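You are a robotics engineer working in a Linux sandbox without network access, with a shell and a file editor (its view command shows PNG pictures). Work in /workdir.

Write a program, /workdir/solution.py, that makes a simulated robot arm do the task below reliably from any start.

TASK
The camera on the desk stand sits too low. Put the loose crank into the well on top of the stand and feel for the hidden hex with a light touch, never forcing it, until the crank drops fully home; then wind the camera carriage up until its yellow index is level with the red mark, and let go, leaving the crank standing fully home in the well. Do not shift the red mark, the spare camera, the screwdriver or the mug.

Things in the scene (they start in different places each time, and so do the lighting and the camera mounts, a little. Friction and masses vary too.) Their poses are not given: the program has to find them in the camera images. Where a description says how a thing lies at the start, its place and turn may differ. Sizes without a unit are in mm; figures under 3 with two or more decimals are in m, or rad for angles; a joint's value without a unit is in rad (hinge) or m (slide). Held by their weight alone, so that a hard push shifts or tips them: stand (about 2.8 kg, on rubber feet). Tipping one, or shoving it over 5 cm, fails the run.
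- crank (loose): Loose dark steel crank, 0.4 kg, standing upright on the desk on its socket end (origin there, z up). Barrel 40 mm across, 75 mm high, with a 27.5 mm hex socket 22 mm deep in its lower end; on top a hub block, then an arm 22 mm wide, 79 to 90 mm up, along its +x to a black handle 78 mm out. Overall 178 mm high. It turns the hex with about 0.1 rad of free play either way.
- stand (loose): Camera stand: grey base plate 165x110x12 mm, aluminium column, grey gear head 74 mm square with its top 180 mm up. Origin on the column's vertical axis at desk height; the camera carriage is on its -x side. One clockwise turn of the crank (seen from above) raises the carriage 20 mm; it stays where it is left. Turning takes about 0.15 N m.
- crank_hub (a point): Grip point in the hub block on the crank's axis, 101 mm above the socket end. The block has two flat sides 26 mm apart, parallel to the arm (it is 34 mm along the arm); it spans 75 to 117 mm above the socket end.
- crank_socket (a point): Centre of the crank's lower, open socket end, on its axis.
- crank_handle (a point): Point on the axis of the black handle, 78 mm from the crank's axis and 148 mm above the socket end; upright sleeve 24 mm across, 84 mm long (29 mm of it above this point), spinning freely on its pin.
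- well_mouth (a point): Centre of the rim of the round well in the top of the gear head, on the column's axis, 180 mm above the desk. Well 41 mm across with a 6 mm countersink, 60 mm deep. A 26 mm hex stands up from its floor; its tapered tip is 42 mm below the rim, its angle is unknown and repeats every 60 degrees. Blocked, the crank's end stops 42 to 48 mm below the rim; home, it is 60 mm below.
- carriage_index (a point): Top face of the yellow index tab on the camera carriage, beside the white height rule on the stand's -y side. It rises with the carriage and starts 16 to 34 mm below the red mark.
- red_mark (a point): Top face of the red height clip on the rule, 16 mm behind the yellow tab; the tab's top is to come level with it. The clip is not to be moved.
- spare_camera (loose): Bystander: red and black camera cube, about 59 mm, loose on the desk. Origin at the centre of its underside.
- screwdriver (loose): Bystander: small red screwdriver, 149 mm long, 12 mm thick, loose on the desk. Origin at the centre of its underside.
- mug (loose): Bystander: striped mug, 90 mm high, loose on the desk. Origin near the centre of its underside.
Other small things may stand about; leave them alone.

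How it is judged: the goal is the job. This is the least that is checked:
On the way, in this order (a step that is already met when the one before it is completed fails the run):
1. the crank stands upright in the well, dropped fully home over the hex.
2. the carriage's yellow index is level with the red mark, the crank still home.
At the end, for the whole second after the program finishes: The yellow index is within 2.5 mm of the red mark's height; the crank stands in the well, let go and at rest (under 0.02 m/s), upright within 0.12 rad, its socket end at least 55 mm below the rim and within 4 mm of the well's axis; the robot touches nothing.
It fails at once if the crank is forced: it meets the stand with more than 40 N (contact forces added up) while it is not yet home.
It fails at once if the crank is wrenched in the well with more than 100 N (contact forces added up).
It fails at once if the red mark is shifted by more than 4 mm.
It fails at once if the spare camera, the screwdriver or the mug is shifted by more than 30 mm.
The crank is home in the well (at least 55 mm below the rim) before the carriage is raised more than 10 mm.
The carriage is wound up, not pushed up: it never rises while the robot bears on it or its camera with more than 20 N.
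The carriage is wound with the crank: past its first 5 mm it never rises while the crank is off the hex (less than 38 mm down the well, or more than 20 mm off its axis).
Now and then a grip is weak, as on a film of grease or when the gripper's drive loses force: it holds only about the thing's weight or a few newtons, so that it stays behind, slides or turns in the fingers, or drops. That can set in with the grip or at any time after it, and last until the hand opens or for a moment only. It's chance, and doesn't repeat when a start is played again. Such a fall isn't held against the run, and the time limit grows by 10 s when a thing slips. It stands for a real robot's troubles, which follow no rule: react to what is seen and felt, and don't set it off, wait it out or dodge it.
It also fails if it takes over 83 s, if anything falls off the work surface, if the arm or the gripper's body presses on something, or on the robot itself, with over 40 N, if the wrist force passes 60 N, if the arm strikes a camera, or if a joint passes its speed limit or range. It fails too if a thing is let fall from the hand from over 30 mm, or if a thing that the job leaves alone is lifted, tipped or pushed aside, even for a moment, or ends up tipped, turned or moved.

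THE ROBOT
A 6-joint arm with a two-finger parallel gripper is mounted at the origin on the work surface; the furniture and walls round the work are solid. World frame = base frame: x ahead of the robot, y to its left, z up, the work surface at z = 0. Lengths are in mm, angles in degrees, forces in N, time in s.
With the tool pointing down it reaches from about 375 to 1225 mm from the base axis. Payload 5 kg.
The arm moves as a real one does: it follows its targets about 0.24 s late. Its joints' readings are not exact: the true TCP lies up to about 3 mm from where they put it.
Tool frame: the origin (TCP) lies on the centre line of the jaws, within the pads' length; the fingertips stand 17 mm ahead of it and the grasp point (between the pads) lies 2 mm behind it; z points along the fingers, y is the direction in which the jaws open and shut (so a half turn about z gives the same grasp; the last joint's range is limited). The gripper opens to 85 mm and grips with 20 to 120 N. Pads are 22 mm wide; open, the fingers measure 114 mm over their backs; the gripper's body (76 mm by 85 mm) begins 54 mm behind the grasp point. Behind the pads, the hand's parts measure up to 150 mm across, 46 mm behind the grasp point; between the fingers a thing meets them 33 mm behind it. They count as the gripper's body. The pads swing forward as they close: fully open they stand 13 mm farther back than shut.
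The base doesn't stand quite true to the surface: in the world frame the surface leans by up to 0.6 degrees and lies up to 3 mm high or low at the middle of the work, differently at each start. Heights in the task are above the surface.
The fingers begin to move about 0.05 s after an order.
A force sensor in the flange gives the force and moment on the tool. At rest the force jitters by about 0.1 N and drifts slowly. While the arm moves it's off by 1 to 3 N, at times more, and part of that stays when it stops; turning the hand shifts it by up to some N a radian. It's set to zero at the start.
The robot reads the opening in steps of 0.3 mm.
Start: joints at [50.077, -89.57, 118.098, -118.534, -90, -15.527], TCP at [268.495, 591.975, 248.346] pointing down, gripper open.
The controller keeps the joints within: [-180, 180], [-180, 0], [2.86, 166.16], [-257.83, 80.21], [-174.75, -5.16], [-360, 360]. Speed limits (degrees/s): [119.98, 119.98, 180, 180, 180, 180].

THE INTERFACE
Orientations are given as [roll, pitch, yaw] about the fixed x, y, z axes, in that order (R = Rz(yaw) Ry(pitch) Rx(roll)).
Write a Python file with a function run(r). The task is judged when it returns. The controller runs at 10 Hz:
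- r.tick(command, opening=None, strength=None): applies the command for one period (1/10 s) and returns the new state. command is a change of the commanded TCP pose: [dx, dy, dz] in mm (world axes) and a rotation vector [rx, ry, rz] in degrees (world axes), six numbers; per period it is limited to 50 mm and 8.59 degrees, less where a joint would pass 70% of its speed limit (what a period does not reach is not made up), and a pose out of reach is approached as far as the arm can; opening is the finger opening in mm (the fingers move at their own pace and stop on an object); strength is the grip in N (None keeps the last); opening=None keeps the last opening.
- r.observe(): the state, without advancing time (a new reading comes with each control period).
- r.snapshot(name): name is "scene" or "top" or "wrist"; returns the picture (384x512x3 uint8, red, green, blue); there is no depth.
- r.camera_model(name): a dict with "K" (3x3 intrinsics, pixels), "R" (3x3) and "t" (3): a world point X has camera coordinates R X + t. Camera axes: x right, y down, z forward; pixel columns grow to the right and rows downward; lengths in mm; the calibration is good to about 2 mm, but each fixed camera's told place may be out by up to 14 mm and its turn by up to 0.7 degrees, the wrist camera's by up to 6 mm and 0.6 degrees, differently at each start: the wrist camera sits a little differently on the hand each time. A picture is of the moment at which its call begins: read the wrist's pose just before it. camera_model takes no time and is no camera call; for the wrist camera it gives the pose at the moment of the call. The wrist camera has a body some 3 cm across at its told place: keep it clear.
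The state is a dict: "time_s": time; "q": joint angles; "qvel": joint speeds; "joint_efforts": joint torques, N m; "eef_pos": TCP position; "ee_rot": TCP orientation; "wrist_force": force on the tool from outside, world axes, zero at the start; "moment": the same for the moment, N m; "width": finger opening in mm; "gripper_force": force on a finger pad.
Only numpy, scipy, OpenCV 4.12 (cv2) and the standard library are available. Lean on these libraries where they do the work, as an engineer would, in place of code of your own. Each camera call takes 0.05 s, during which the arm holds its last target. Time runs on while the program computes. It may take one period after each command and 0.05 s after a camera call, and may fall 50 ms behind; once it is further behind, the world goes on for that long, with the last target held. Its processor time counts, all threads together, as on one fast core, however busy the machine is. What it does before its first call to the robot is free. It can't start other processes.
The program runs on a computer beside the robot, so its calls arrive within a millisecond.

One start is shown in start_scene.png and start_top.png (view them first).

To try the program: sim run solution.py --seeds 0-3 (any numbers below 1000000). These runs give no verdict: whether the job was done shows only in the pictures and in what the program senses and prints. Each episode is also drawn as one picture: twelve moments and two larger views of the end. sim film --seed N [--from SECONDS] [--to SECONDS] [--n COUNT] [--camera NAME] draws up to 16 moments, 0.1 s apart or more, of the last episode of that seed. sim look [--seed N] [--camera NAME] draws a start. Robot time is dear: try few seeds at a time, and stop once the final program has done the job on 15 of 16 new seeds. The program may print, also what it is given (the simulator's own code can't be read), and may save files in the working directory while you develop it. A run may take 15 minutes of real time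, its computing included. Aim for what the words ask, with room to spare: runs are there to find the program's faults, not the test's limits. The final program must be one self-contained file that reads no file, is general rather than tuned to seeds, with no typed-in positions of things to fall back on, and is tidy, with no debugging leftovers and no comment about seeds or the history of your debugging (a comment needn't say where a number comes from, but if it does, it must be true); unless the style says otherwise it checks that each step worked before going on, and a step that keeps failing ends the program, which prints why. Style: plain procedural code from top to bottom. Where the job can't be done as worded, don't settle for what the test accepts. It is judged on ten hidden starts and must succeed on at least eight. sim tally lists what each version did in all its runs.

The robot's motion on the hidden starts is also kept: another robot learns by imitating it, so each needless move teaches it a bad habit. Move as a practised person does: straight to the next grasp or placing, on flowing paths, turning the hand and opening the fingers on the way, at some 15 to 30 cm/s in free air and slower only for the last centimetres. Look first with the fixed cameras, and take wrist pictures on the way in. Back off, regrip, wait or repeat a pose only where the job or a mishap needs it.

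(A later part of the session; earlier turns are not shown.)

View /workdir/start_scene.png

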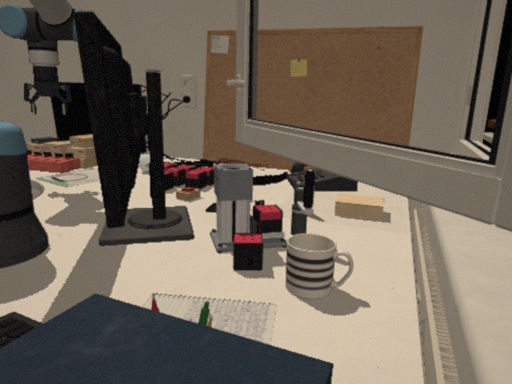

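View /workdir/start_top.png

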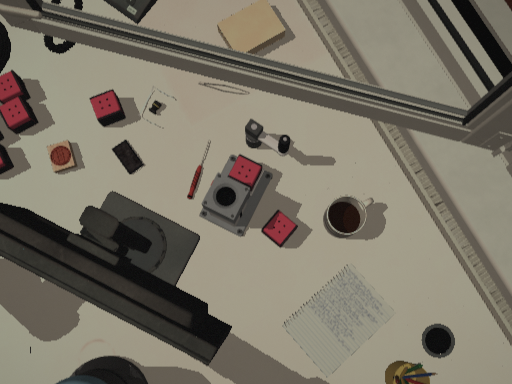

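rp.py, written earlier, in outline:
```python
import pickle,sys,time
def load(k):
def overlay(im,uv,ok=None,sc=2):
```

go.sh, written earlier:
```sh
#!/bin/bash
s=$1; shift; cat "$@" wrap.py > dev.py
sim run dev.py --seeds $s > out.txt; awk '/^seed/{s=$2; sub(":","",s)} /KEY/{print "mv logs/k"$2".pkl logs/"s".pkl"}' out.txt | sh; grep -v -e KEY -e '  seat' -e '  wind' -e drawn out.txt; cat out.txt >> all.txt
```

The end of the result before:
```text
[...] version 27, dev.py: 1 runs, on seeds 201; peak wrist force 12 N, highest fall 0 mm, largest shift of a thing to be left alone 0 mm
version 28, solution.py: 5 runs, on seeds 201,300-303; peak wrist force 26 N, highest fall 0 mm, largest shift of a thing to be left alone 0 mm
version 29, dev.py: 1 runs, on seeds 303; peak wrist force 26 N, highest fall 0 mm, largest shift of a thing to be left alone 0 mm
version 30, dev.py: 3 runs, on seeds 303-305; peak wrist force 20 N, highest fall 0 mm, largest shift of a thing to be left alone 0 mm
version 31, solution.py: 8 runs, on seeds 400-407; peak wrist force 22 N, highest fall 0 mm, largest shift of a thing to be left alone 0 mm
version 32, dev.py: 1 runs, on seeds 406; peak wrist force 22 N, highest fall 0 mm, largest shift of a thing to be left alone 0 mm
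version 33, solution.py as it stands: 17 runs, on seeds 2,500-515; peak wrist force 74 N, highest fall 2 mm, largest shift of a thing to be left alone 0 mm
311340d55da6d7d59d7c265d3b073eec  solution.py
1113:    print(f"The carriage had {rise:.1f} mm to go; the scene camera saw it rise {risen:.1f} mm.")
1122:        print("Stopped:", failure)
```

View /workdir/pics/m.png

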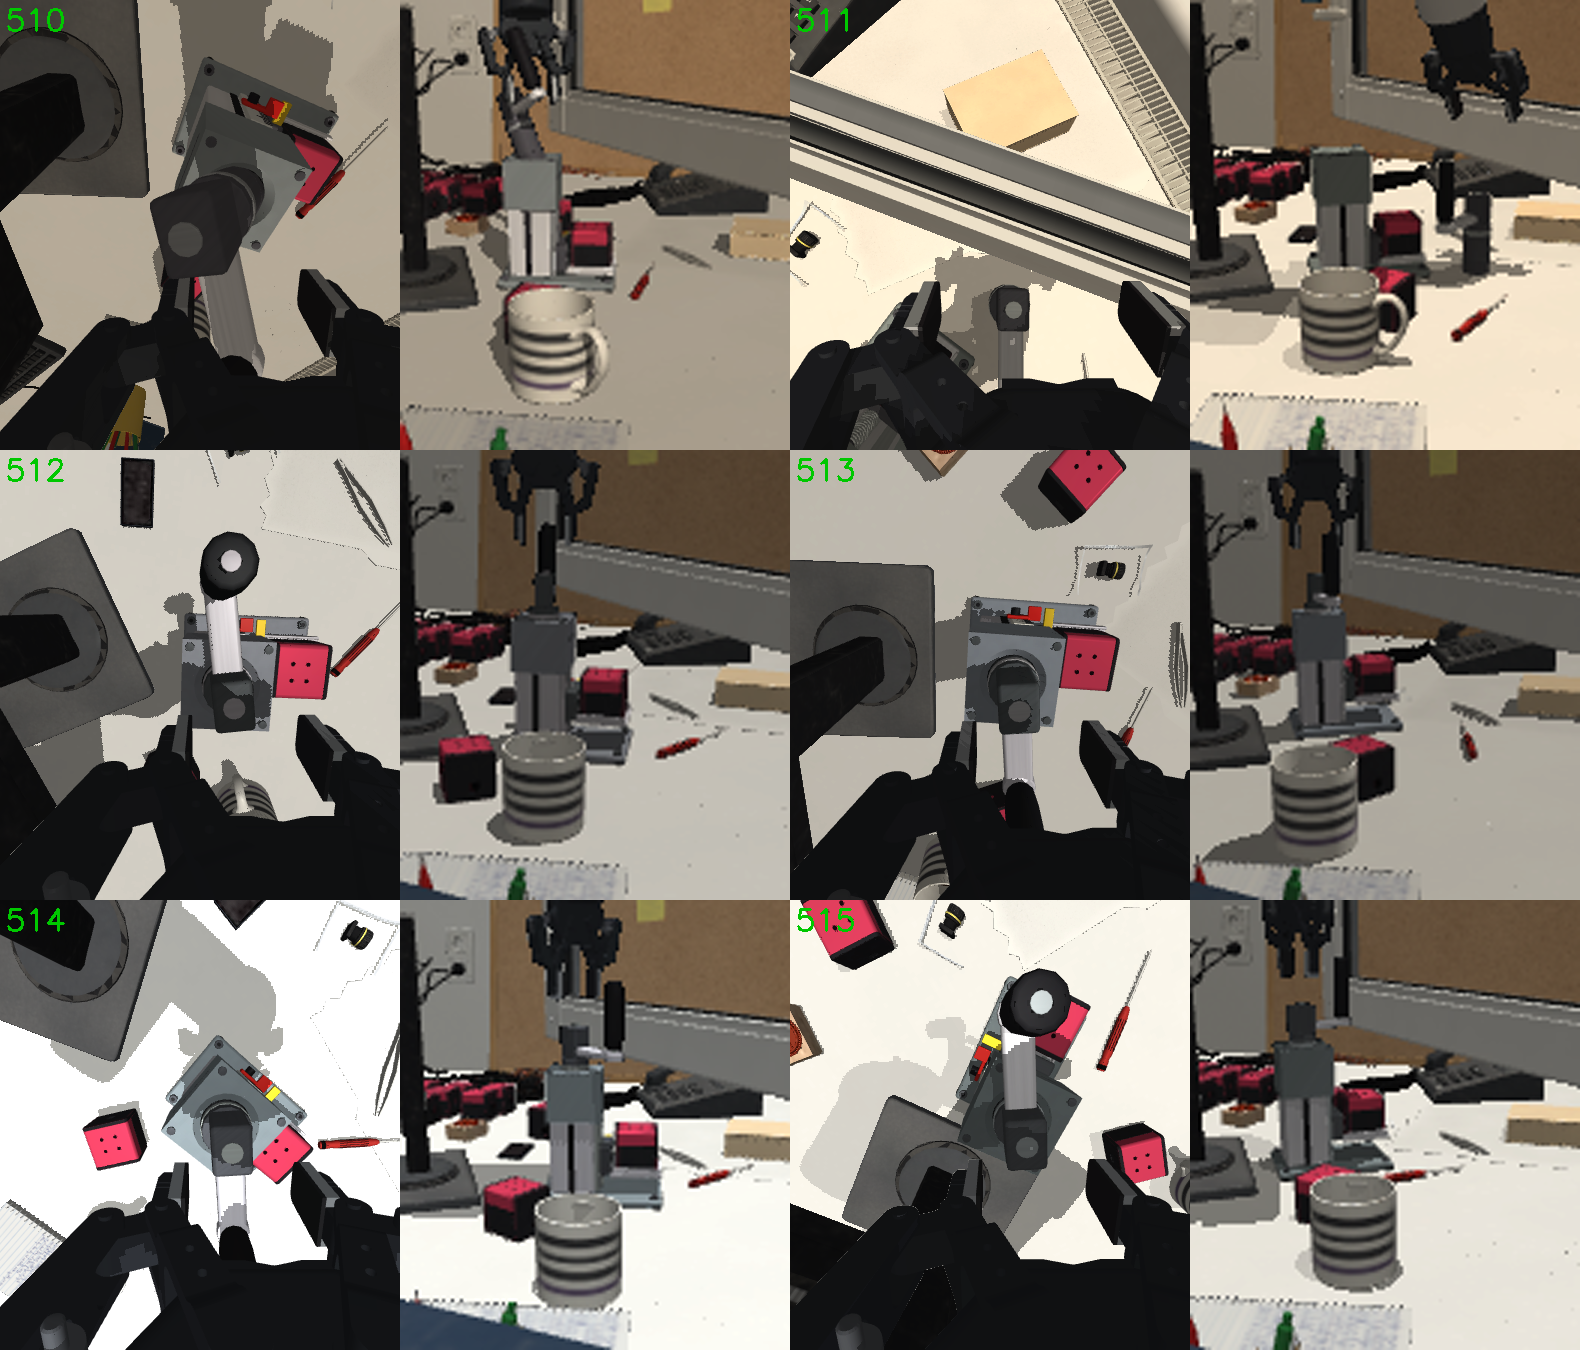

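```bash
cd /workdir && sim film --seed 510 --from 7.5 --to 15 --n 16 --camera wrist; cp pics/film_*_511.png pics/f511.png; cp pics/film_*_510.png pics/f510.png; ls -t pics | head -4
```

View /workdir/pics/f511.png

```text
picture: /workdir/pics/part_2_510.png
f510.png
f511.png
part_2_510.png
m.png
```

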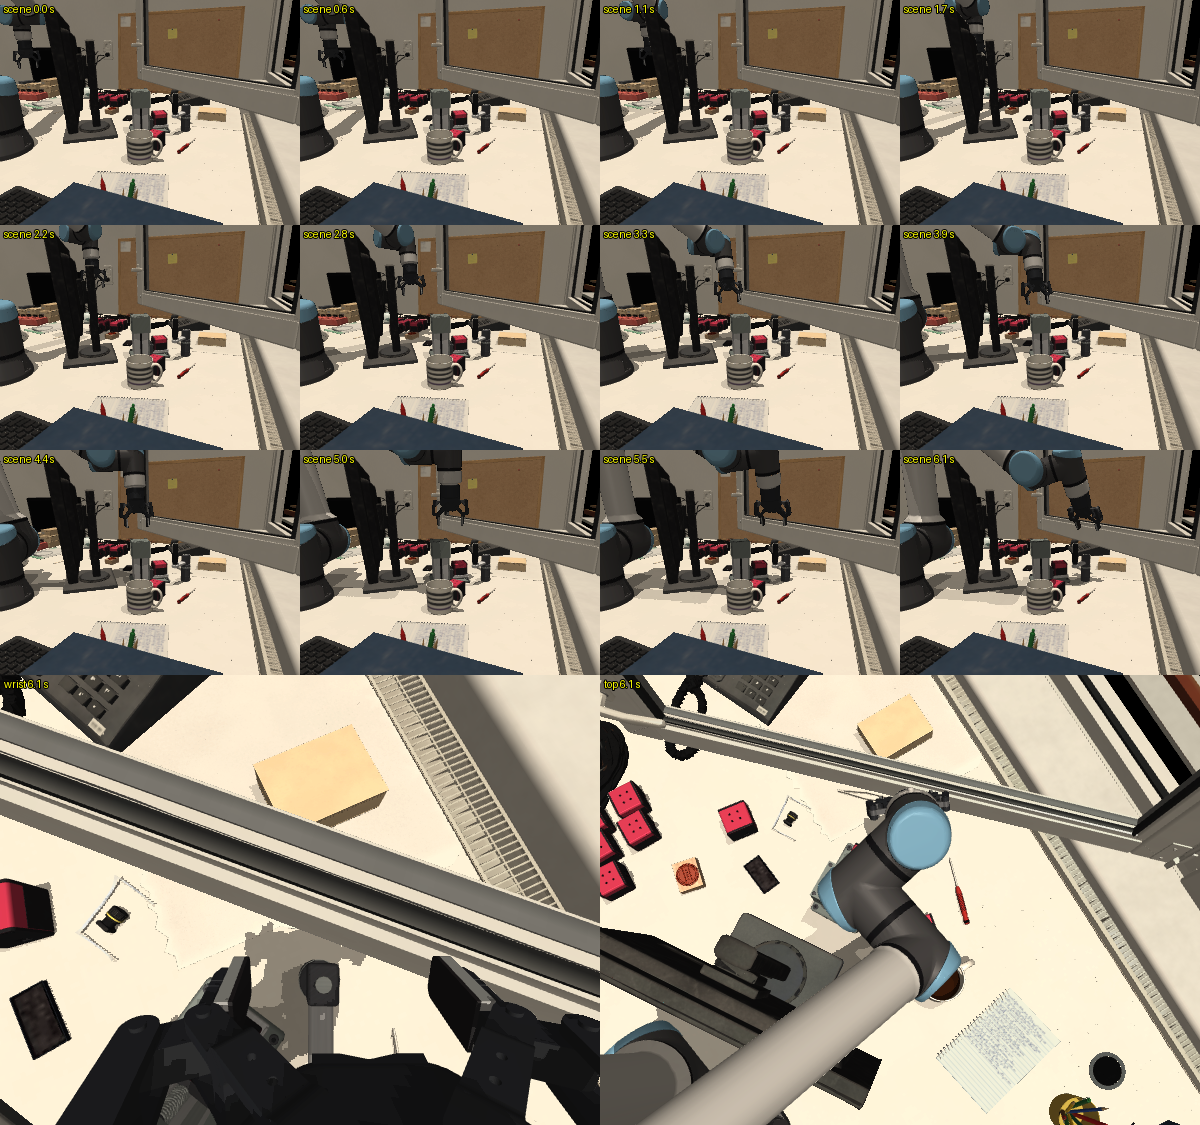

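View /workdir/pics/part_2_510.png

```bash
cd /workdir && ./go.sh 510,511 devsol.py post.py;  grep -E "fit|seat|SLIP|UNCL" out.txt | cut -c1-120 | head -70
```

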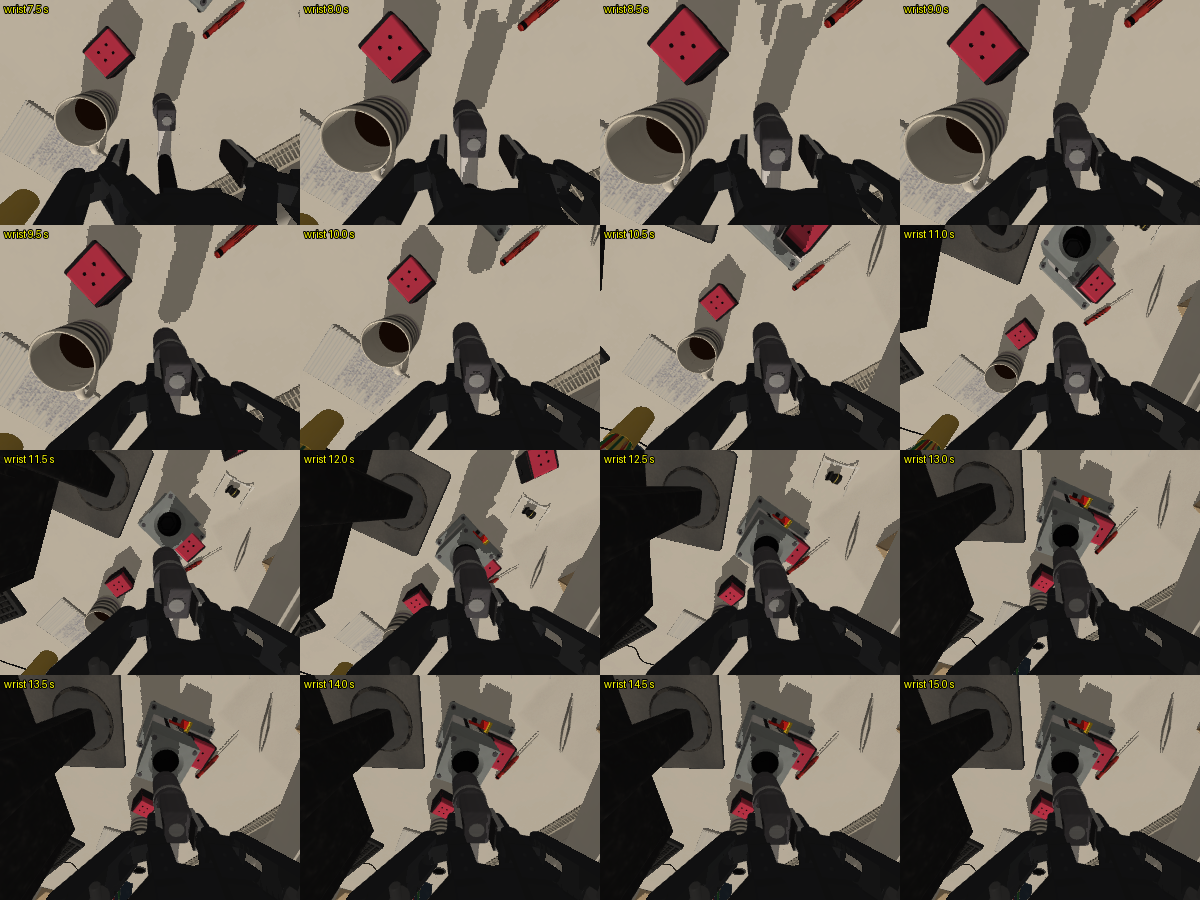

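```text
seed 510: ran (34.15 s)
  peaks (forces smoothed over 0.04 s; joint_speed as a share of its limit): {'wrist_N': 18.4, 'joint_speed': 0.46}
  printed:
    grip [  -0.6     0.    106.76 -180.      0.     -6.  ] 19 [ 422.06 -408.6   106.76   84.      0.     -6.  ]
    grip [  -0.6     0.    106.76 -180.      0.     -6.  ] 19 [ 422.06 -408.6   106.76   84.      0.     -6.  ]
    grip [   0.    0.  104. -180.    0.    0.] 24 [ 440.59 -424.4   104.     84.      0.      0.  ]
    grip [   0.    0.  104. -180.    0.    0.] 25 [ 442.7  -422.14  104.11   82.31    0.      0.  ]
    [-2.95 -0.32  2.38 -0.32  0.3   0.31] [ 487.19 -147.38   -3.74  134.46] [ 443.01 -422.6    -2.32  262.15] [3, 5, 1] [  -0.41    0.    106.43 -180.      0.      0.  ]
    22.4 22.4 22.1 22.0 21.9 entry 268 268 262 True
    let go 23.1 [   0.76    0.49  120.   -139.27]
    The carriage had 22.1 mm to go; the scene camera saw it rise 22.0 mm.
    done 24.2
    LEVEL [72.51 70.99] -1.52
    LEVEL [73.91 72.67] -1.24
seed 511: stopped at 6.07 s: the force at the wrist passed 60 N (6.07 s)
  peaks (forces smoothed over 0.04 s; joint_speed as a share of its limit): {'wrist_N': 73.71, 'joint_speed': 0.34}
  printed:
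    grip [ -13.07    0.    116.88 -180.      0.    -28.  ] -2 [ 643.   -333.43  116.88    6.      0.    -28.  ]
    grip [ -13.07    0.    116.88 -180.      0.    -28.  ] -2 [ 643.   -333.43  116.88    6.      0.    -28.  ]
    grip [ -13.07    0.    116.88 -180.      0.    -28.  ] 3 [ 640.57 -320.9   116.88    6.      0.    -28.  ]
    grip [ -13.07    0.    116.88 -180.      0.    -28.  ] 0 [ 642.68 -324.56  116.35    5.43    0.    -28.  ]
2 run
    fit 9.35 [  -0.4    -0.3   106.63 -179.6     0.1     0.27] 1.0 1.0 25.3 44
    fit 9.60 [  -0.58   -0.38  106.92 -179.59    0.17    0.35] 1.0 1.0 25.3 44
    fit 9.85 [  -0.59   -0.36  106.93 -179.61    0.17    0.36] 1.0 1.0 25.3 44
    fit 10.10 [  -0.59   -0.39  106.94 -179.59    0.17    0.35] 1.0 1.0 25.3 44
    fit 10.35 [  -0.58   -0.38  106.93 -179.6     0.17    0.35] 1.0 1.0 25.3 44
    fit 10.60 [  -0.58   -0.37  106.93 -179.62    0.17    0.35] 1.0 1.0 25.3 44
    fit 10.85 [  -0.56   -0.38  106.92 -179.61    0.17    0.35] 1.0 1.0 25.3 44
    fit 11.10 [  -0.58   -0.36  106.94 -179.64    0.17    0.36] 1.0 1.0 25.3 44
    fit 11.45 [  -0.57   -0.37  106.91 -179.62    0.17    0.33] 1.0 1.0 25.3 44
    fit 11.70 [  -0.57   -0.38  106.92 -179.61    0.17    0.35] 1.0 1.0 25.3 44
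    fit 11.95 [  -0.57   -0.36  106.9  -179.62    0.17    0.33] 1.0 0.79 25.3 44
    fit 12.20 [  -0.5    -0.29  106.79 -179.69    0.14    0.35] 1.0 0.71 25.3 44
      seat 12.35 d -11.4 aim -10.1 [-0.  0.  0.] 0.0 [ 487.14 -147.34  185.03  268.19]
      seat 12.50 d -10.2 aim -8.1 [-0.02 -0.03  0.51] 0.01 [ 487.14 -147.34  183.03  268.19]
      seat 12.60 d -9.3 aim -6.1 [ 0.   -0.07  0.44] 0.02 [ 487.14 -147.34  181.03  268.19]
      seat 12.70 d -7.9 aim -4.1 [ 0.02 -0.03  0.09] 0.0 [ 487.14 -147.34  179.03  268.19]
      seat 12.80 d -6.2 aim -2.1 [-0.04 -0.04 -0.56] 0.01 [ 487.14 -147.34  177.03  268.19]
      seat 12.90 d -4.3 aim -0.1 [ 0.01  0.03 -0.67] -0.01 [ 487.14 -147.34  175.03  268.19]
      seat 13.00 d -2.3 aim 1.9 [ 0.04  0.03 -0.21] -0.01 [ 487.14 -147.34  173.61  268.19]
      seat 13.10 d -0.3 aim 3.4 [0.06 0.   0.03] -0.0 [ 487.14 -147.34  172.21  268.19]
      seat 13.20 d 1.5 aim 4.8 [-0.02 -0.    0.28] 0.0 [ 487.14 -147.34  170.81  268.19]
      seat 13.30 d 3.1 aim 6.2 [-0.03  0.03  0.54] -0.01 [ 487.14 -147.34  169.41  268.19]
      seat 13.40 d 4.6 aim 7.6 [ 0.05 -0.01 -0.45] -0.01 [ 487.14 -147.34  167.72  268.19]
      seat 13.50 d 6.0 aim 9.2 [-0.02 -0.04  0.23] 0.01 [ 487.14 -147.34  165.15  268.19]
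      seat 13.60 d 7.6 aim 11.8 [-0.07  0.11  0.19] -0.03 [ 487.14 -147.34  161.25  268.19]
      seat 13.70 d 9.4 aim 15.7 [ 0.05  0.02 -0.3 ] -0.01 [ 487.14 -147.34  157.25  268.19]
      seat 13.80 d 12.0 aim 19.7 [ 0.04 -0.04  0.6 ] 0.0 [ 487.14 -147.34  153.25  268.19]
      seat 13.90 d 15.3 aim 23.7 [-0.    0.02 -0.47] -0.0 [ 487.14 -147.34  149.25  268.19]
      seat 14.00 d 19.0 aim 27.7 [-0.01  0.01  0.59] -0.01 [ 487.14 -147.34  145.25  268.19]
      seat 14.10 d 22.9 aim 31.7 [-0.02  0.08 -0.26] -0.02 [ 487.14 -147.34  141.25  268.19]
      seat 14.20 d 26.9 aim 35.7 [-0.03  0.01  0.3 ] -0.01 [ 487.14 -147.34  138.7   268.19]
      seat 14.30 d 30.8 aim 38.3 [-0.02  0.02 -0.73] -0.02 [ 487.14 -147.34  137.51  268.19]
      seat 14.40 d 34.4 aim 39.5 [ 0.03 -0.01 -1.24] 0.01 [ 487.14 -147.34  136.71  268.19]
      seat 14.50 d 37.0 aim 40.3 [ 0.03  0.03 -0.18] -0.01 [ 487.14 -147.34  135.91  268.19]
      seat 14.60 d 38.8 aim 41.1 [-0.03  0.04 -0.25] -0.02 [ 487.14 -147.34  135.11  268.19]
      seat 14.70 d 40.0 aim 41.9 [-0.01 -0.01 -0.8 ] 0.0 [ 487.14 -147.34  134.31  268.19]
      seat 14.80 d 41.0 aim 42.7 [ 0.1  -0.02 -0.92] 0.0 [ 487.14 -147.34  133.51  268.19]
      seat 14.90 d 41.9 aim 43.5 [-0.05  0.06 -0.33] -0.02 [ 487.14 -147.34  132.71  268.19]
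      seat 15.00 d 42.7 aim 44.3 [-0.01 -0.   -0.28] -0.01 [ 487.14 -147.34  131.91  268.19]
      seat 15.10 d 43.5 aim 45.1 [0.63 0.41 0.72] -0.02 [ 487.15 -147.33  131.11  268.19]
      seat 15.20 d 44.1 aim 45.9 [0.61 0.77 2.18] -0.0 [ 487.16 -147.32  132.49  268.19]
      seat 15.30 d 44.9 aim 44.5 [2.27 1.07 0.06] -0.02 [ 487.23 -147.28  131.79  268.19]
      seat 15.40 d 45.2 aim 45.2 [ 2.3   1.05 -0.2 ] -0.03 [ 487.31 -147.25  131.09  268.19]
      seat 15.50 d 45.2 aim 45.9 [2.06 1.06 0.51] -0.02 [ 487.37 -147.22  130.36  268.19]
      seat 15.60 d 45.5 aim 46.6 [1.9  1.03 0.26] -0.03 [ 487.43 -147.19  129.59  268.19]
      seat 15.70 d 46.0 aim 47.4 [ 1.79  0.95 -0.15] -0.01 [ 487.48 -147.16  128.57  268.19]
      seat 15.80 d 46.7 aim 48.4 [ 1.64  0.98 -0.  ] -0.04 [ 487.53 -147.13  126.93  268.19]
      seat 15.90 d 47.5 aim 50.0 [ 1.55  0.88 -0.21] -0.03 [ 487.58 -147.1   124.93  268.19]
      seat 16.00 d 48.6 aim 52.0 [ 1.48  0.86 -0.86] -0.02 [ 487.62 -147.08  122.93  268.19]
      seat 16.10 d 50.1 aim 54.0 [1.29 0.83 1.12] -0.04 [ 487.65 -147.06  121.34  268.19]
      seat 16.20 d 51.8 aim 55.6 [ 1.26  0.75 -0.23] -0.03 [ 487.69 -147.04  120.4   268.19]
      seat 16.30 d 53.6 aim 56.6 [ 1.16  0.66 -0.42] -0.01 [ 487.71 -147.02  119.6   268.19]
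      seat 16.40 d 55.1 aim 57.4 [ 1.04  0.6  -0.1 ] -0.01 [ 487.74 -147.01  118.8   268.19]
      seat 16.50 d 56.3 aim 58.2 [ 0.97  0.53 -0.09] -0.0 [ 487.76 -146.99  118.    268.19]
      seat 16.60 d 57.3 aim 59.0 [ 0.89  0.58 -0.03] -0.03 [ 487.78 -146.98  117.2   268.19]
      seat 16.70 d 58.1 aim 59.8 [ 0.77  0.46 -0.7 ] -0.02 [ 487.79 -146.97  116.4   268.19]
      seat 16.80 d 59.0 aim 60.6 [ 0.72  0.46 -0.2 ] -0.02 [ 487.8  -146.97  115.6   268.19]
      seat 16.90 d 59.3 aim 61.4 [-2.53  1.94 12.64] 0.0 [ 487.72 -146.9   118.15  268.19]
    fit 23.05 [  -3.8     0.53  108.52 -181.59    0.03    2.5 ] 1.0 1.0 51.9 0
```

```bash
cd /workdir && cat > z13.py <<'E'
from rp import *
import io,contextlib
ims=[]
for k,i in (('510',2),('510',-1),('406',3),('303',3),('201',3),('201',-1),('304',3),('305',3),('2',3),('10',4)):
    S=load(k);arm,w=S['arm'],S['world'];P=[]
    for p in S['pics']:
        if p[0]=='scene':break
        if p[0]=='wrist' and p[3]['width']<30:P.append(p)
    arm['state']=P[0][3];g=grip_on(w['crank'],hand_now(arm));g[2]-=3;g[1]=0;g[3]=180*round(g[3]/180)
    with contextlib.redirect_stdout(io.StringIO()):
        g=slipped_grip(arm,w,grey(P[0][1]),g);g=fit_grip(arm,w,grey(P[1][1]),g,FIRM)
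    c=grip_camera(arm,w,g);im=P[i][1];e=eye_of(c);a=np.degrees(np.arctan2(e[1],e[0]))+np.linspace(-50,50,11)
    zs=np.arange(50,70,.5);prof=np.array([sample(grey(im),project(c,(20.1*heading(a)+z*UP)[None])).mean() for z in zs]);print(k,g,e,zs[prof.argmax()],prof.round().astype(int)[::2])
    ims.append(overlay(im,project(c,20.1*heading(a[::5])+60*UP),sc=3)[480:900,660:1020])
cv2.imwrite('pics/m.png',np.vstack([np.hstack(ims[:5]),np.hstack(ims[5:])])[:,:,::-1]);print(eye_of(arm['camera']))
E
python z13.py
```

View /workdir/pics/m.png

```text
510 [  -1.86   -0.77  108.95 -179.8     0.13    0.84] [-76.   -23.07 232.17] 63.5 [41 41 41 41 42 43 47 51 55 58 61 63 66 68 67 64 57 52 47 44]
510 [  -1.86   -0.77  108.95 -179.8     0.13    0.84] [-76.   -23.07 232.17] 63.5 [43 43 43 44 45 47 51 57 63 67 71 74 78 82 82 78 69 60 54 49]
406 [ -3.74  -1.17 107.76 179.86   0.13   0.85] [-77.23 -23.07 235.34] 64.5 [26 26 26 26 27 29 32 38 45 50 55 59 63 70 77 77 69 56 45 36]
303 [  -7.92   -0.29  112.48 -179.16   -0.04  -17.16] [-37.62 -23.61 254.32] 66.5 [24 24 24 24 24 25 25 26 26 27 27 28 30 32 33 34 34 34 34 33]
201 [  -5.03   -0.17  113.58 -179.22    0.02  -17.9 ] [-36.07 -18.7  258.84] 64.5 [52 53 55 57 60 63 66 70 73 77 81 85 88 91 92 92 91 89 88 87]
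201 [  -5.03   -0.17  113.58 -179.22    0.02  -17.9 ] [-36.07 -18.7  258.84] 65.0 [43 45 47 49 51 55 58 62 66 69 73 76 79 80 81 82 81 80 78 76]
Traceback (most recent call last):
  File "/workdir/z13.py", line 11, in <module>
    g=slipped_grip(arm,w,grey(P[0][1]),g);g=fit_grip(arm,w,grey(P[1][1]),g,FIRM)
                                            ~~~~~~~~^^^^^^^^^^^^^^^^^^^^^^^^^^^^
  File "<string>", line 461, in fit_grip
  File "<string>", line 443, in gripped_edges
  File "<string>", line 437, in grip_camera
  File "<string>", line 99, in hand_axes
IndexError: too many indices for array: array is 0-dimensional, but 1 were indexed
```

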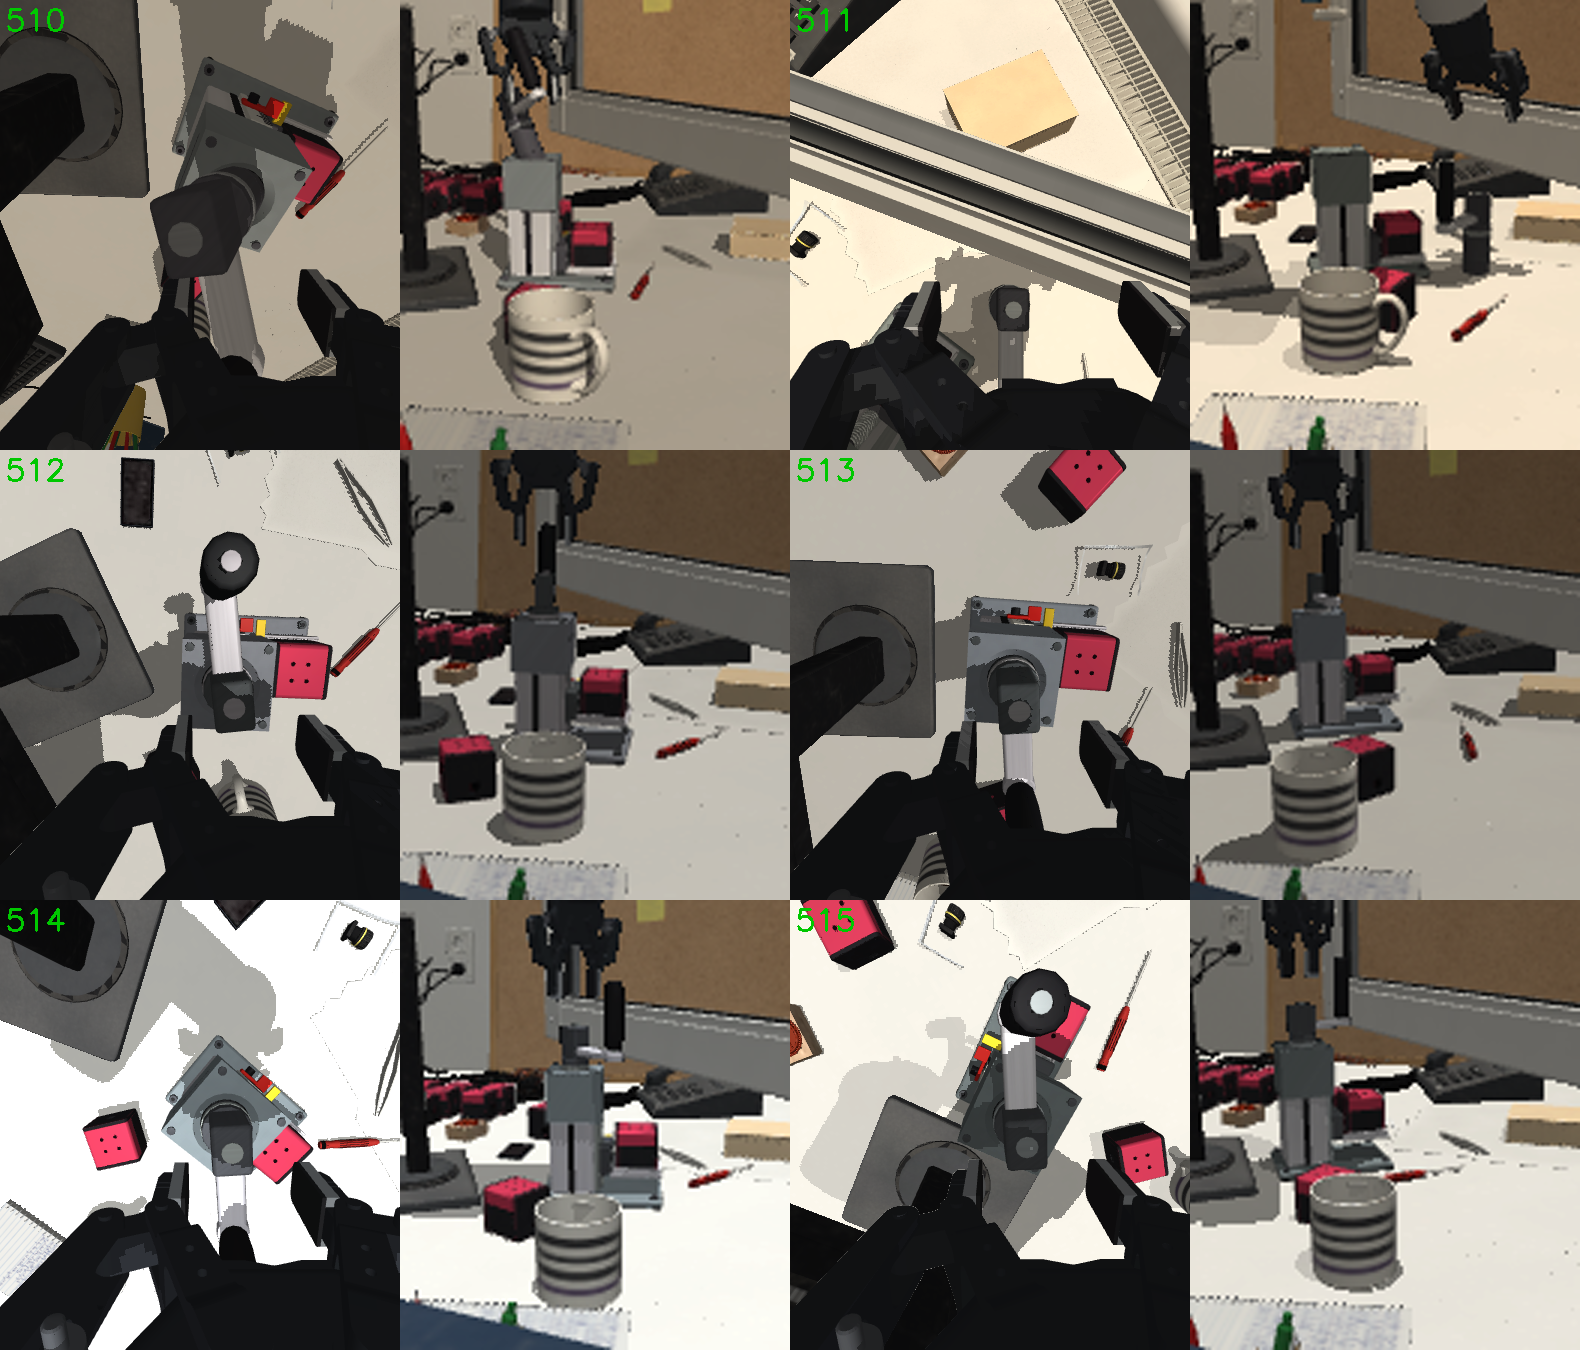

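```bash
cd /workdir && cat > z13.py <<'E'
from rp import *
import io,contextlib,glob
D=[]
for f in sorted(glob.glob('logs/[0-9]*.pkl')):
    k=f[5:-4]
    if k in('3','104','511'):continue
    S=load(k);arm,w=S['arm'],S['world'];P=[]
    for p in S['pics']:
        if p[0]=='scene':break
        if p[0]=='wrist' and p[3]['width']<30:P.append(p)
    if k=='201':P=P[:11]
    arm['state']=[s for c,s in S['log'] if s['width']<30][0];g=grip_on(w['crank'],hand_now(arm));g[1]=0;g[3]=180*round(g[3]/180)
    with contextlib.redirect_stdout(io.StringIO()):
        for p in P[:3]:
            arm['state']=p[3];h=fit_grip(arm,w,grey(p[1]),g,FIRM);g=g if h is None else h
    D.append((k,arm,{a:w[a] for a in('mount','stand','crank')},g,P));print(k,g,len(P))
pickle.dump(D,open('carry.pkl','wb'))
ims=[]
for k,arm,w,g,P in D:
    if g[3]%360<90 or g[3]%360>270:continue
    c=grip_camera(arm,w,g);im=P[-1][1];e=eye_of(c);a=np.degrees(np.arctan2(e[1],e[0]))+np.linspace(-50,50,11)
    zs=np.arange(50,75,.25);prof=np.mean([[sample(grey(p[1]),project(c,(20.3*heading(a)+z*UP)[None])).mean() for z in zs] for p in P],0);print(k,round(g[5]),zs[prof.argmax()],prof.round().astype(int)[::4])
    ims.append(overlay(im,project(c,20.3*heading(a[::5])+62*UP),sc=3)[440:900,660:1020])
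cv2.imwrite('pics/m.png',np.vstack([np.hstack(ims[:5]),np.hstack(ims[-5:])])[:,:,::-1]);print(eye_of(arm['camera']))
E
python z13.py
```

View /workdir/pics/m.png

```text
0 [  0.04   0.18 103.79  -0.14  -0.1   -0.09] 6
10 [  -8.03   -0.19  114.47 -539.24    0.01  -21.57] 13
100 [ -1.74   0.18 106.59  -0.14  -0.16  -0.77] 14
Traceback (most recent call last):
  File "/workdir/z13.py", line 12, in <module>
    arm['state']=[s for c,s in S['log'] if s['width']<30][0];g=grip_on(w['crank'],hand_now(arm));g[1]=0;g[3]=180*round(g[3]/180)
                 ~~~~~~~~~~~~~~~~~~~~~~~~~~~~~~~~~~~~~~~~^^^
IndexError: list index out of range
```

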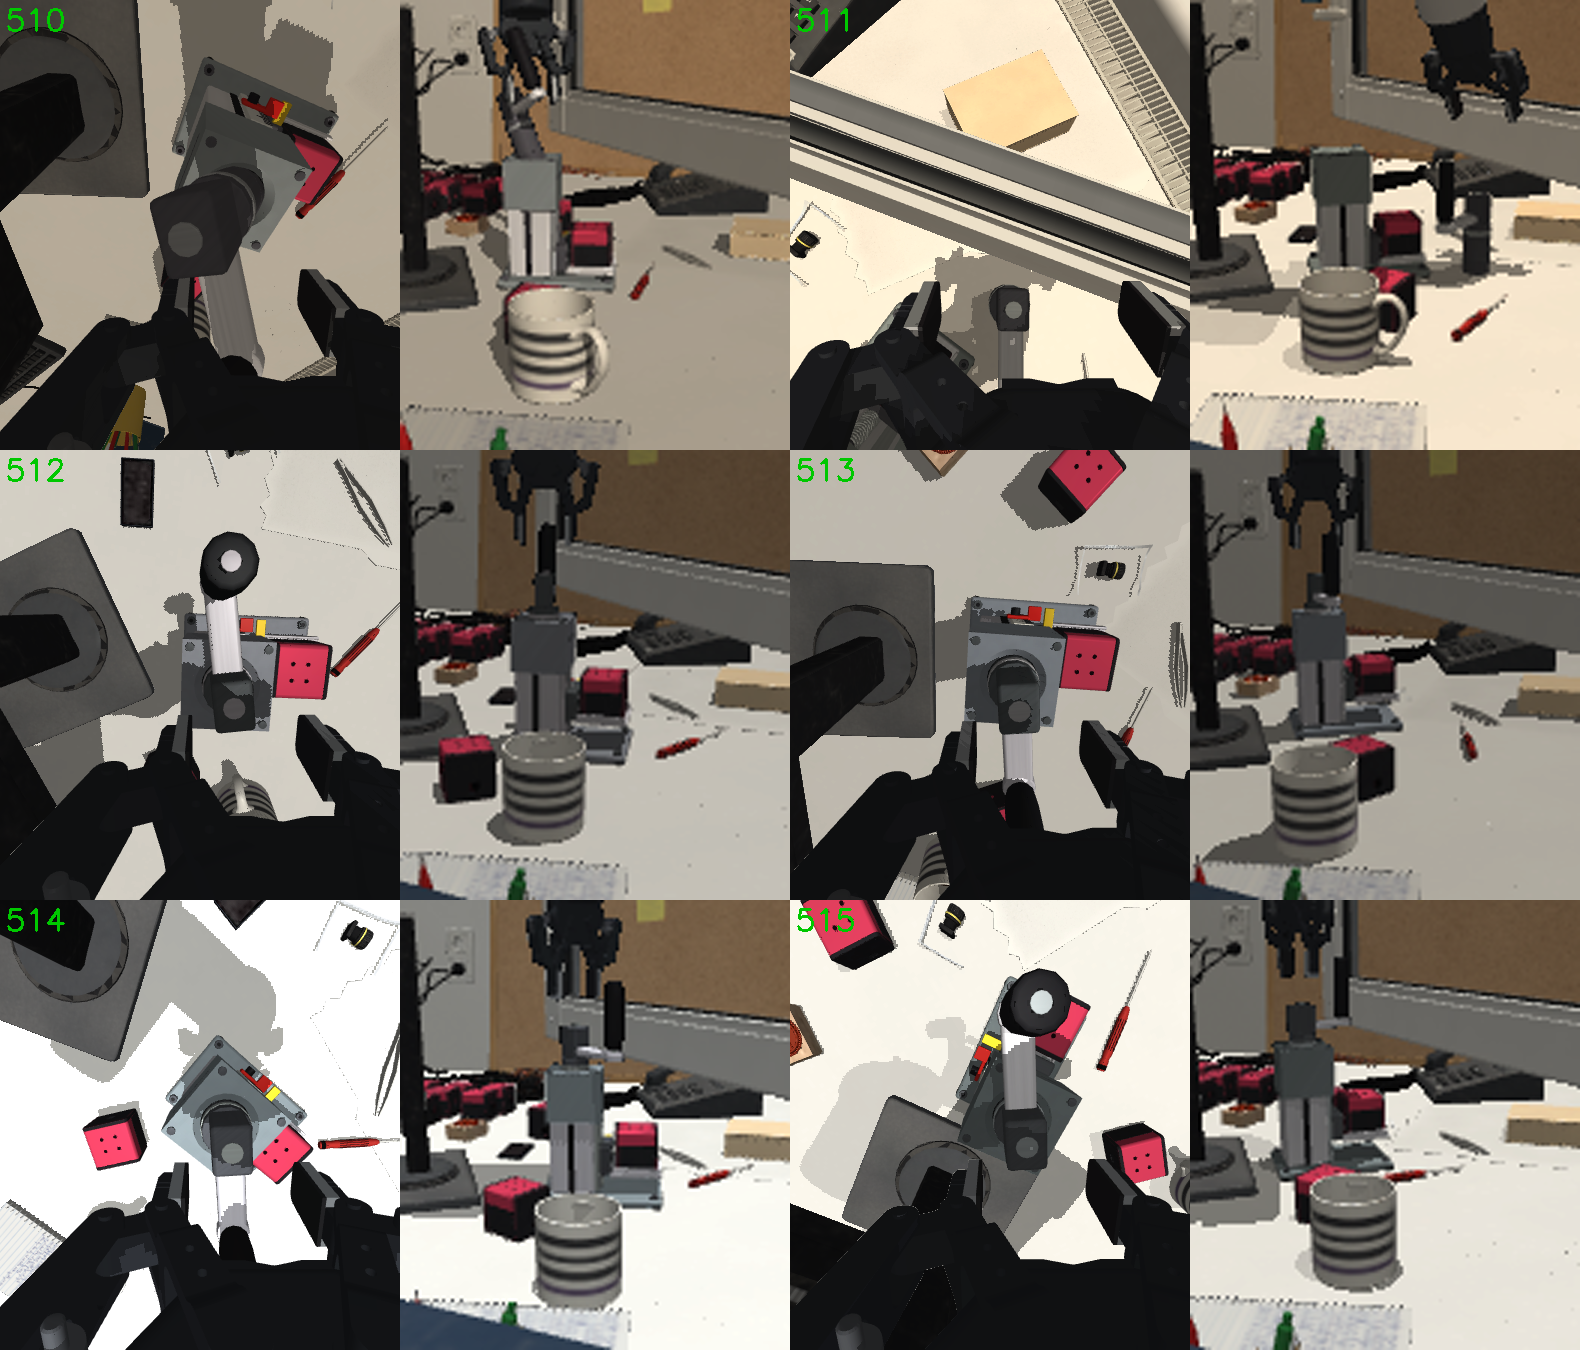

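```bash
cd /workdir && sed -i "s/('3','104','511')/('3','104','511','101')/" z13.py && python z13.py
```

```text
0 [  0.04   0.18 103.79  -0.14  -0.1   -0.09] 6
10 [  -8.03   -0.19  114.47 -539.24    0.01  -21.57] 13
100 [ -1.74   0.18 106.59  -0.14  -0.16  -0.77] 14
102 [ -0.12   0.21 103.97  -0.19   0.06  -3.92] 10
103 [  0.04   0.06 103.95  -0.15  -0.09 -18.37] 12
11 [ -11.38   -0.11  117.15 -180.13   -0.01  -26.29] 12
13 [ -12.93   -0.05  115.94 -180.08    0.01  -27.68] 12
18 [ -0.27   0.15 104.27  -0.4    0.14  -7.87] 10
2 [ -2.22  -0.51 108.9  181.02   0.26  -8.53] 12
201 [  -5.11   -0.23  113.94 -179.17   -0.07  -17.88] 11
22 [  0.09   0.26 103.92   0.07   0.08  -6.1 ] 11
303 [  -7.45   -0.07  110.88 -179.04    0.06  -17.36] 11
304 [-12.94  -0.04 117.59 179.95   0.02 -28.01] 10
305 [  -0.52   -0.25  107.04 -178.66    0.24   -5.98] 10
4 [ -0.51   0.15 103.7   -0.45  -0.22   0.2 ] 5
406 [ -1.43  -0.32 104.02 180.04   0.33  -0.02] 10
510 [  -0.75   -0.4   107.18 -179.63    0.21    0.41] 12
7 [  -7.98   -0.13  113.31 -179.37   -0.    -21.5 ] 5
8 [ -0.25   0.28 105.54  -0.38   0.    -0.46] 6
10 -22 69.25 [58 59 59 60 60 61 62 63 64 65 66 67 68 69 70 71 73 74 74 75 75 75 75 75 74]
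11 -26 74.75 [76 76 76 77 77 78 79 80 81 81 82 83 84 84 85 86 87 87 88 88 89 89 90 90 91]
13 -28 70.5 [58 58 58 58 58 58 58 58 58 58 58 59 58 59 59 59 59 59 59 59 59 59 59 59 59]
2 -9 66.25 [21 21 22 22 23 24 26 28 32 36 40 46 51 55 60 65 68 66 63 58 52 45 40 35 32]
201 -18 66.75 [48 49 51 52 54 55 58 61 64 68 72 76 80 84 87 89 91 91 91 90 89 89 88 87 85]
303 -17 71.5 [25 25 25 25 25 25 26 26 27 28 29 30 31 32 33 34 35 36 37 38 38 38 38 38 37]
304 -28 73.75 [55 55 55 56 56 56 56 56 56 57 57 57 57 58 58 58 58 58 58 59 59 59 59 59 59]
305 -6 67.0 [52 52 52 53 53 53 54 55 56 59 61 64 67 70 72 74 76 77 75 71 67 63 59 56 54]
406 0 67.0 [28 28 28 28 28 28 28 29 31 36 42 48 53 57 61 66 73 78 75 67 56 46 40 36 33]
510 0 65.5 [41 41 41 41 41 42 43 45 49 54 58 61 63 65 68 70 69 64 57 53 49 47 45 44 43]
7 -22 50.0 [58 57 56 55 54 53 52 51 50 49 49 48 48 47 47 47 46 47 47 47 47 47 48 48 48]
[  72.78  -19.39 -126.6 ]
```

View /workdir/pics/m.png

```bash
cd /workdir && cat > z14.py <<'E'
from rp import *
import io,contextlib
D=pickle.load(open('carry.pkl','rb'));rng=np.random.default_rng(1);tot=[]
for k,arm,w,g,P in D:
    o=[]
    for p in P:
        arm['state']=p[3]
        th=rng.choice([0,0,5,15]);sl=rng.choice([1,3,10])
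        # the guess is the grip before a slide and a swing about the pads
        sg=1 if np.cos(np.radians(g[3]))>0 else -1
        Ry=Rotation.from_euler('y',th,degrees=True);pv=np.array([0,0,106.]);q=g.copy();q[:3]=Ry.apply(g[:3]-pv)+pv-[0,0,sl];q[5]+=sg*th
        with contextlib.redirect_stdout(io.StringIO()): h=slipped_grip(arm,w,grey(p[1]),q)
        if h is None:o.append('  -');tot.append(np.nan);continue
        d=crank_for(g,h)[:3];e=np.hypot(*d[:2]);o.append('%3.0f%s'%(e,'z' if abs(d[2])>3 else ''));tot.append(e)
    print('%4s %4d %3d'%(k,g[3]%360,g[5]),*o)
tot=np.array(tot);print(len(tot),'none',np.isnan(tot).sum(),'>3',(tot>3).sum(),'>6',(tot>6).sum())
E
python z14.py
```

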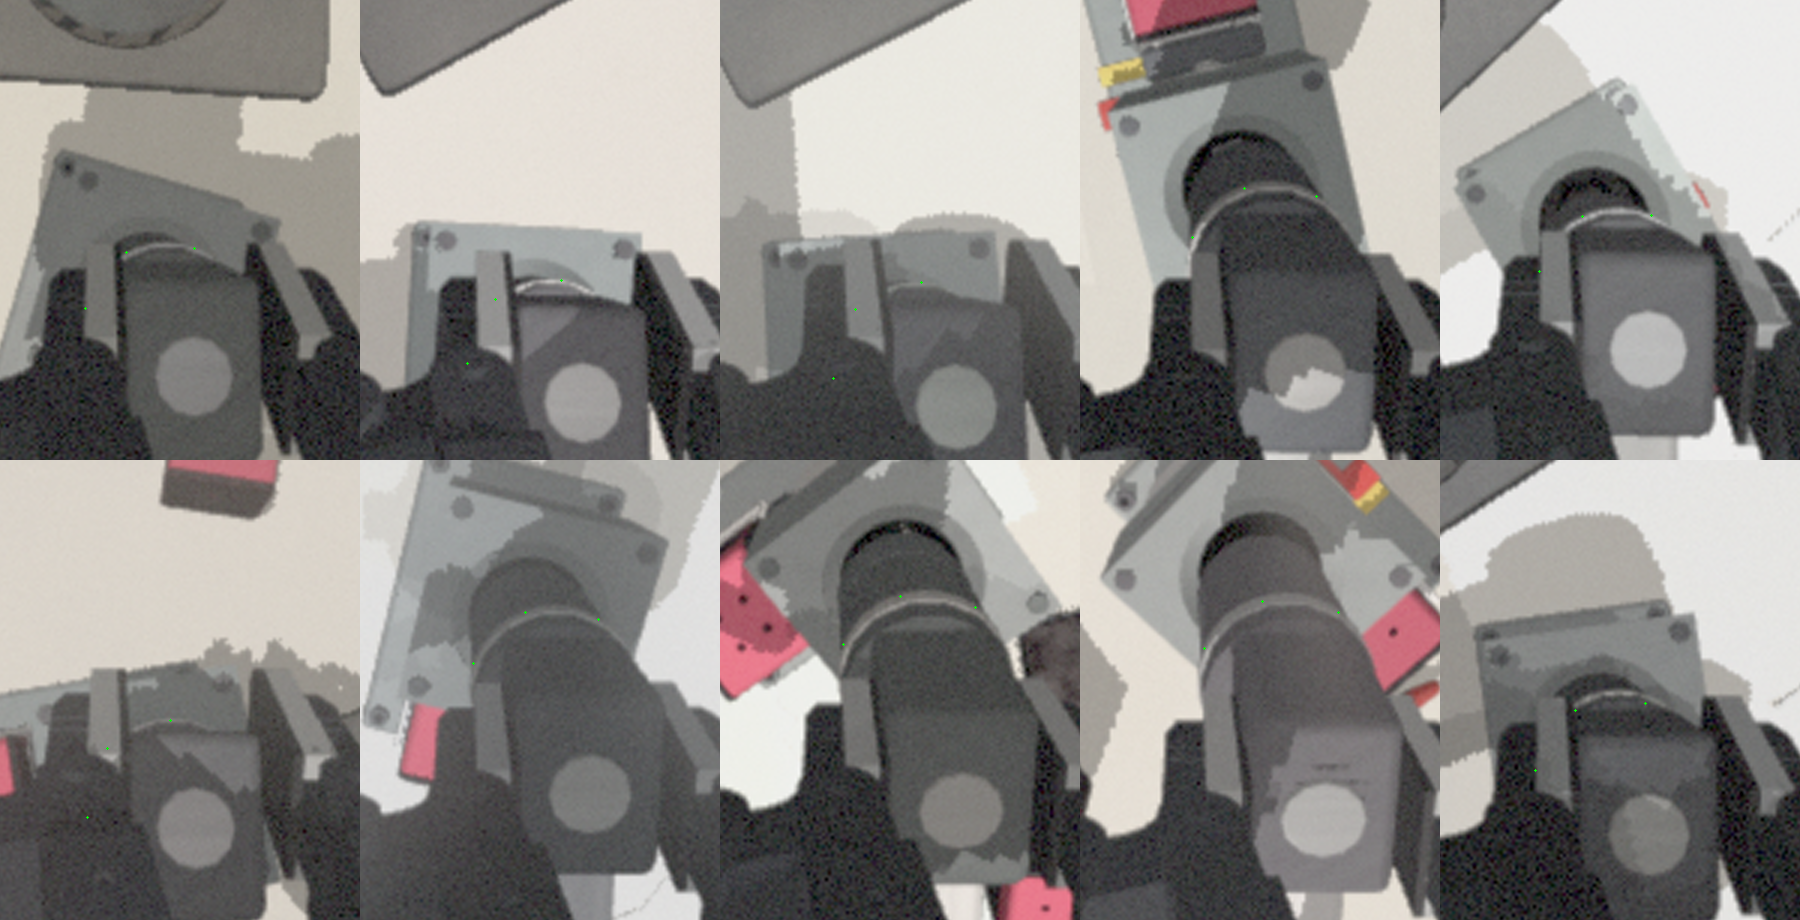

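```text
   0  359   0   0   0   0   0   1   1
  10  180 -21   0   0   0   0   0   0   0   0   0   2   3   1   3
 100  359   0   0   0   0   0   0   0   0   1   -   1   1   0   0   1
 102  359  -3   0   0   1   0   0   0   1   0   1   3
 103  359 -18   0   0   0   0   0   0   0   0   0   0   0   1
  11  179 -26   1   0   0   0   0   0   0   0   3   1   1   1
  13  179 -27   -   0   1   0   0   0   0   0   7   2   2   5
  18  359  -7   1   0   1   1   1   1   1   0   0   2
   2  181  -8   0   0   0   0   0   0   0   0   0   0   -   4z
 201  180 -17   0   0   0   0   0   0   0   0   0   -   9
  22    0  -6   0   0   0   0   0   0   0   0   0   0   1
 303  180 -17   0   0   0   0   0   0   0   0   0   0   1
 304  179 -28   -   -   -   3   2   2   2   3  16   -
 305  181  -5   0   0   0   0   0   0   0   0   7   3
   4  359   0   0   0   0   1   0
 406  180   0   0   1   1   1   1   1   0   0   4   4
 510  180   0   0   0   0   0   0   0   0   0   0   0  16z   7
   7  180 -21   5   4   4   1   5
   8  359   0   0   0   0   0   1   0
192 none 8 >3 17 >6 6
```

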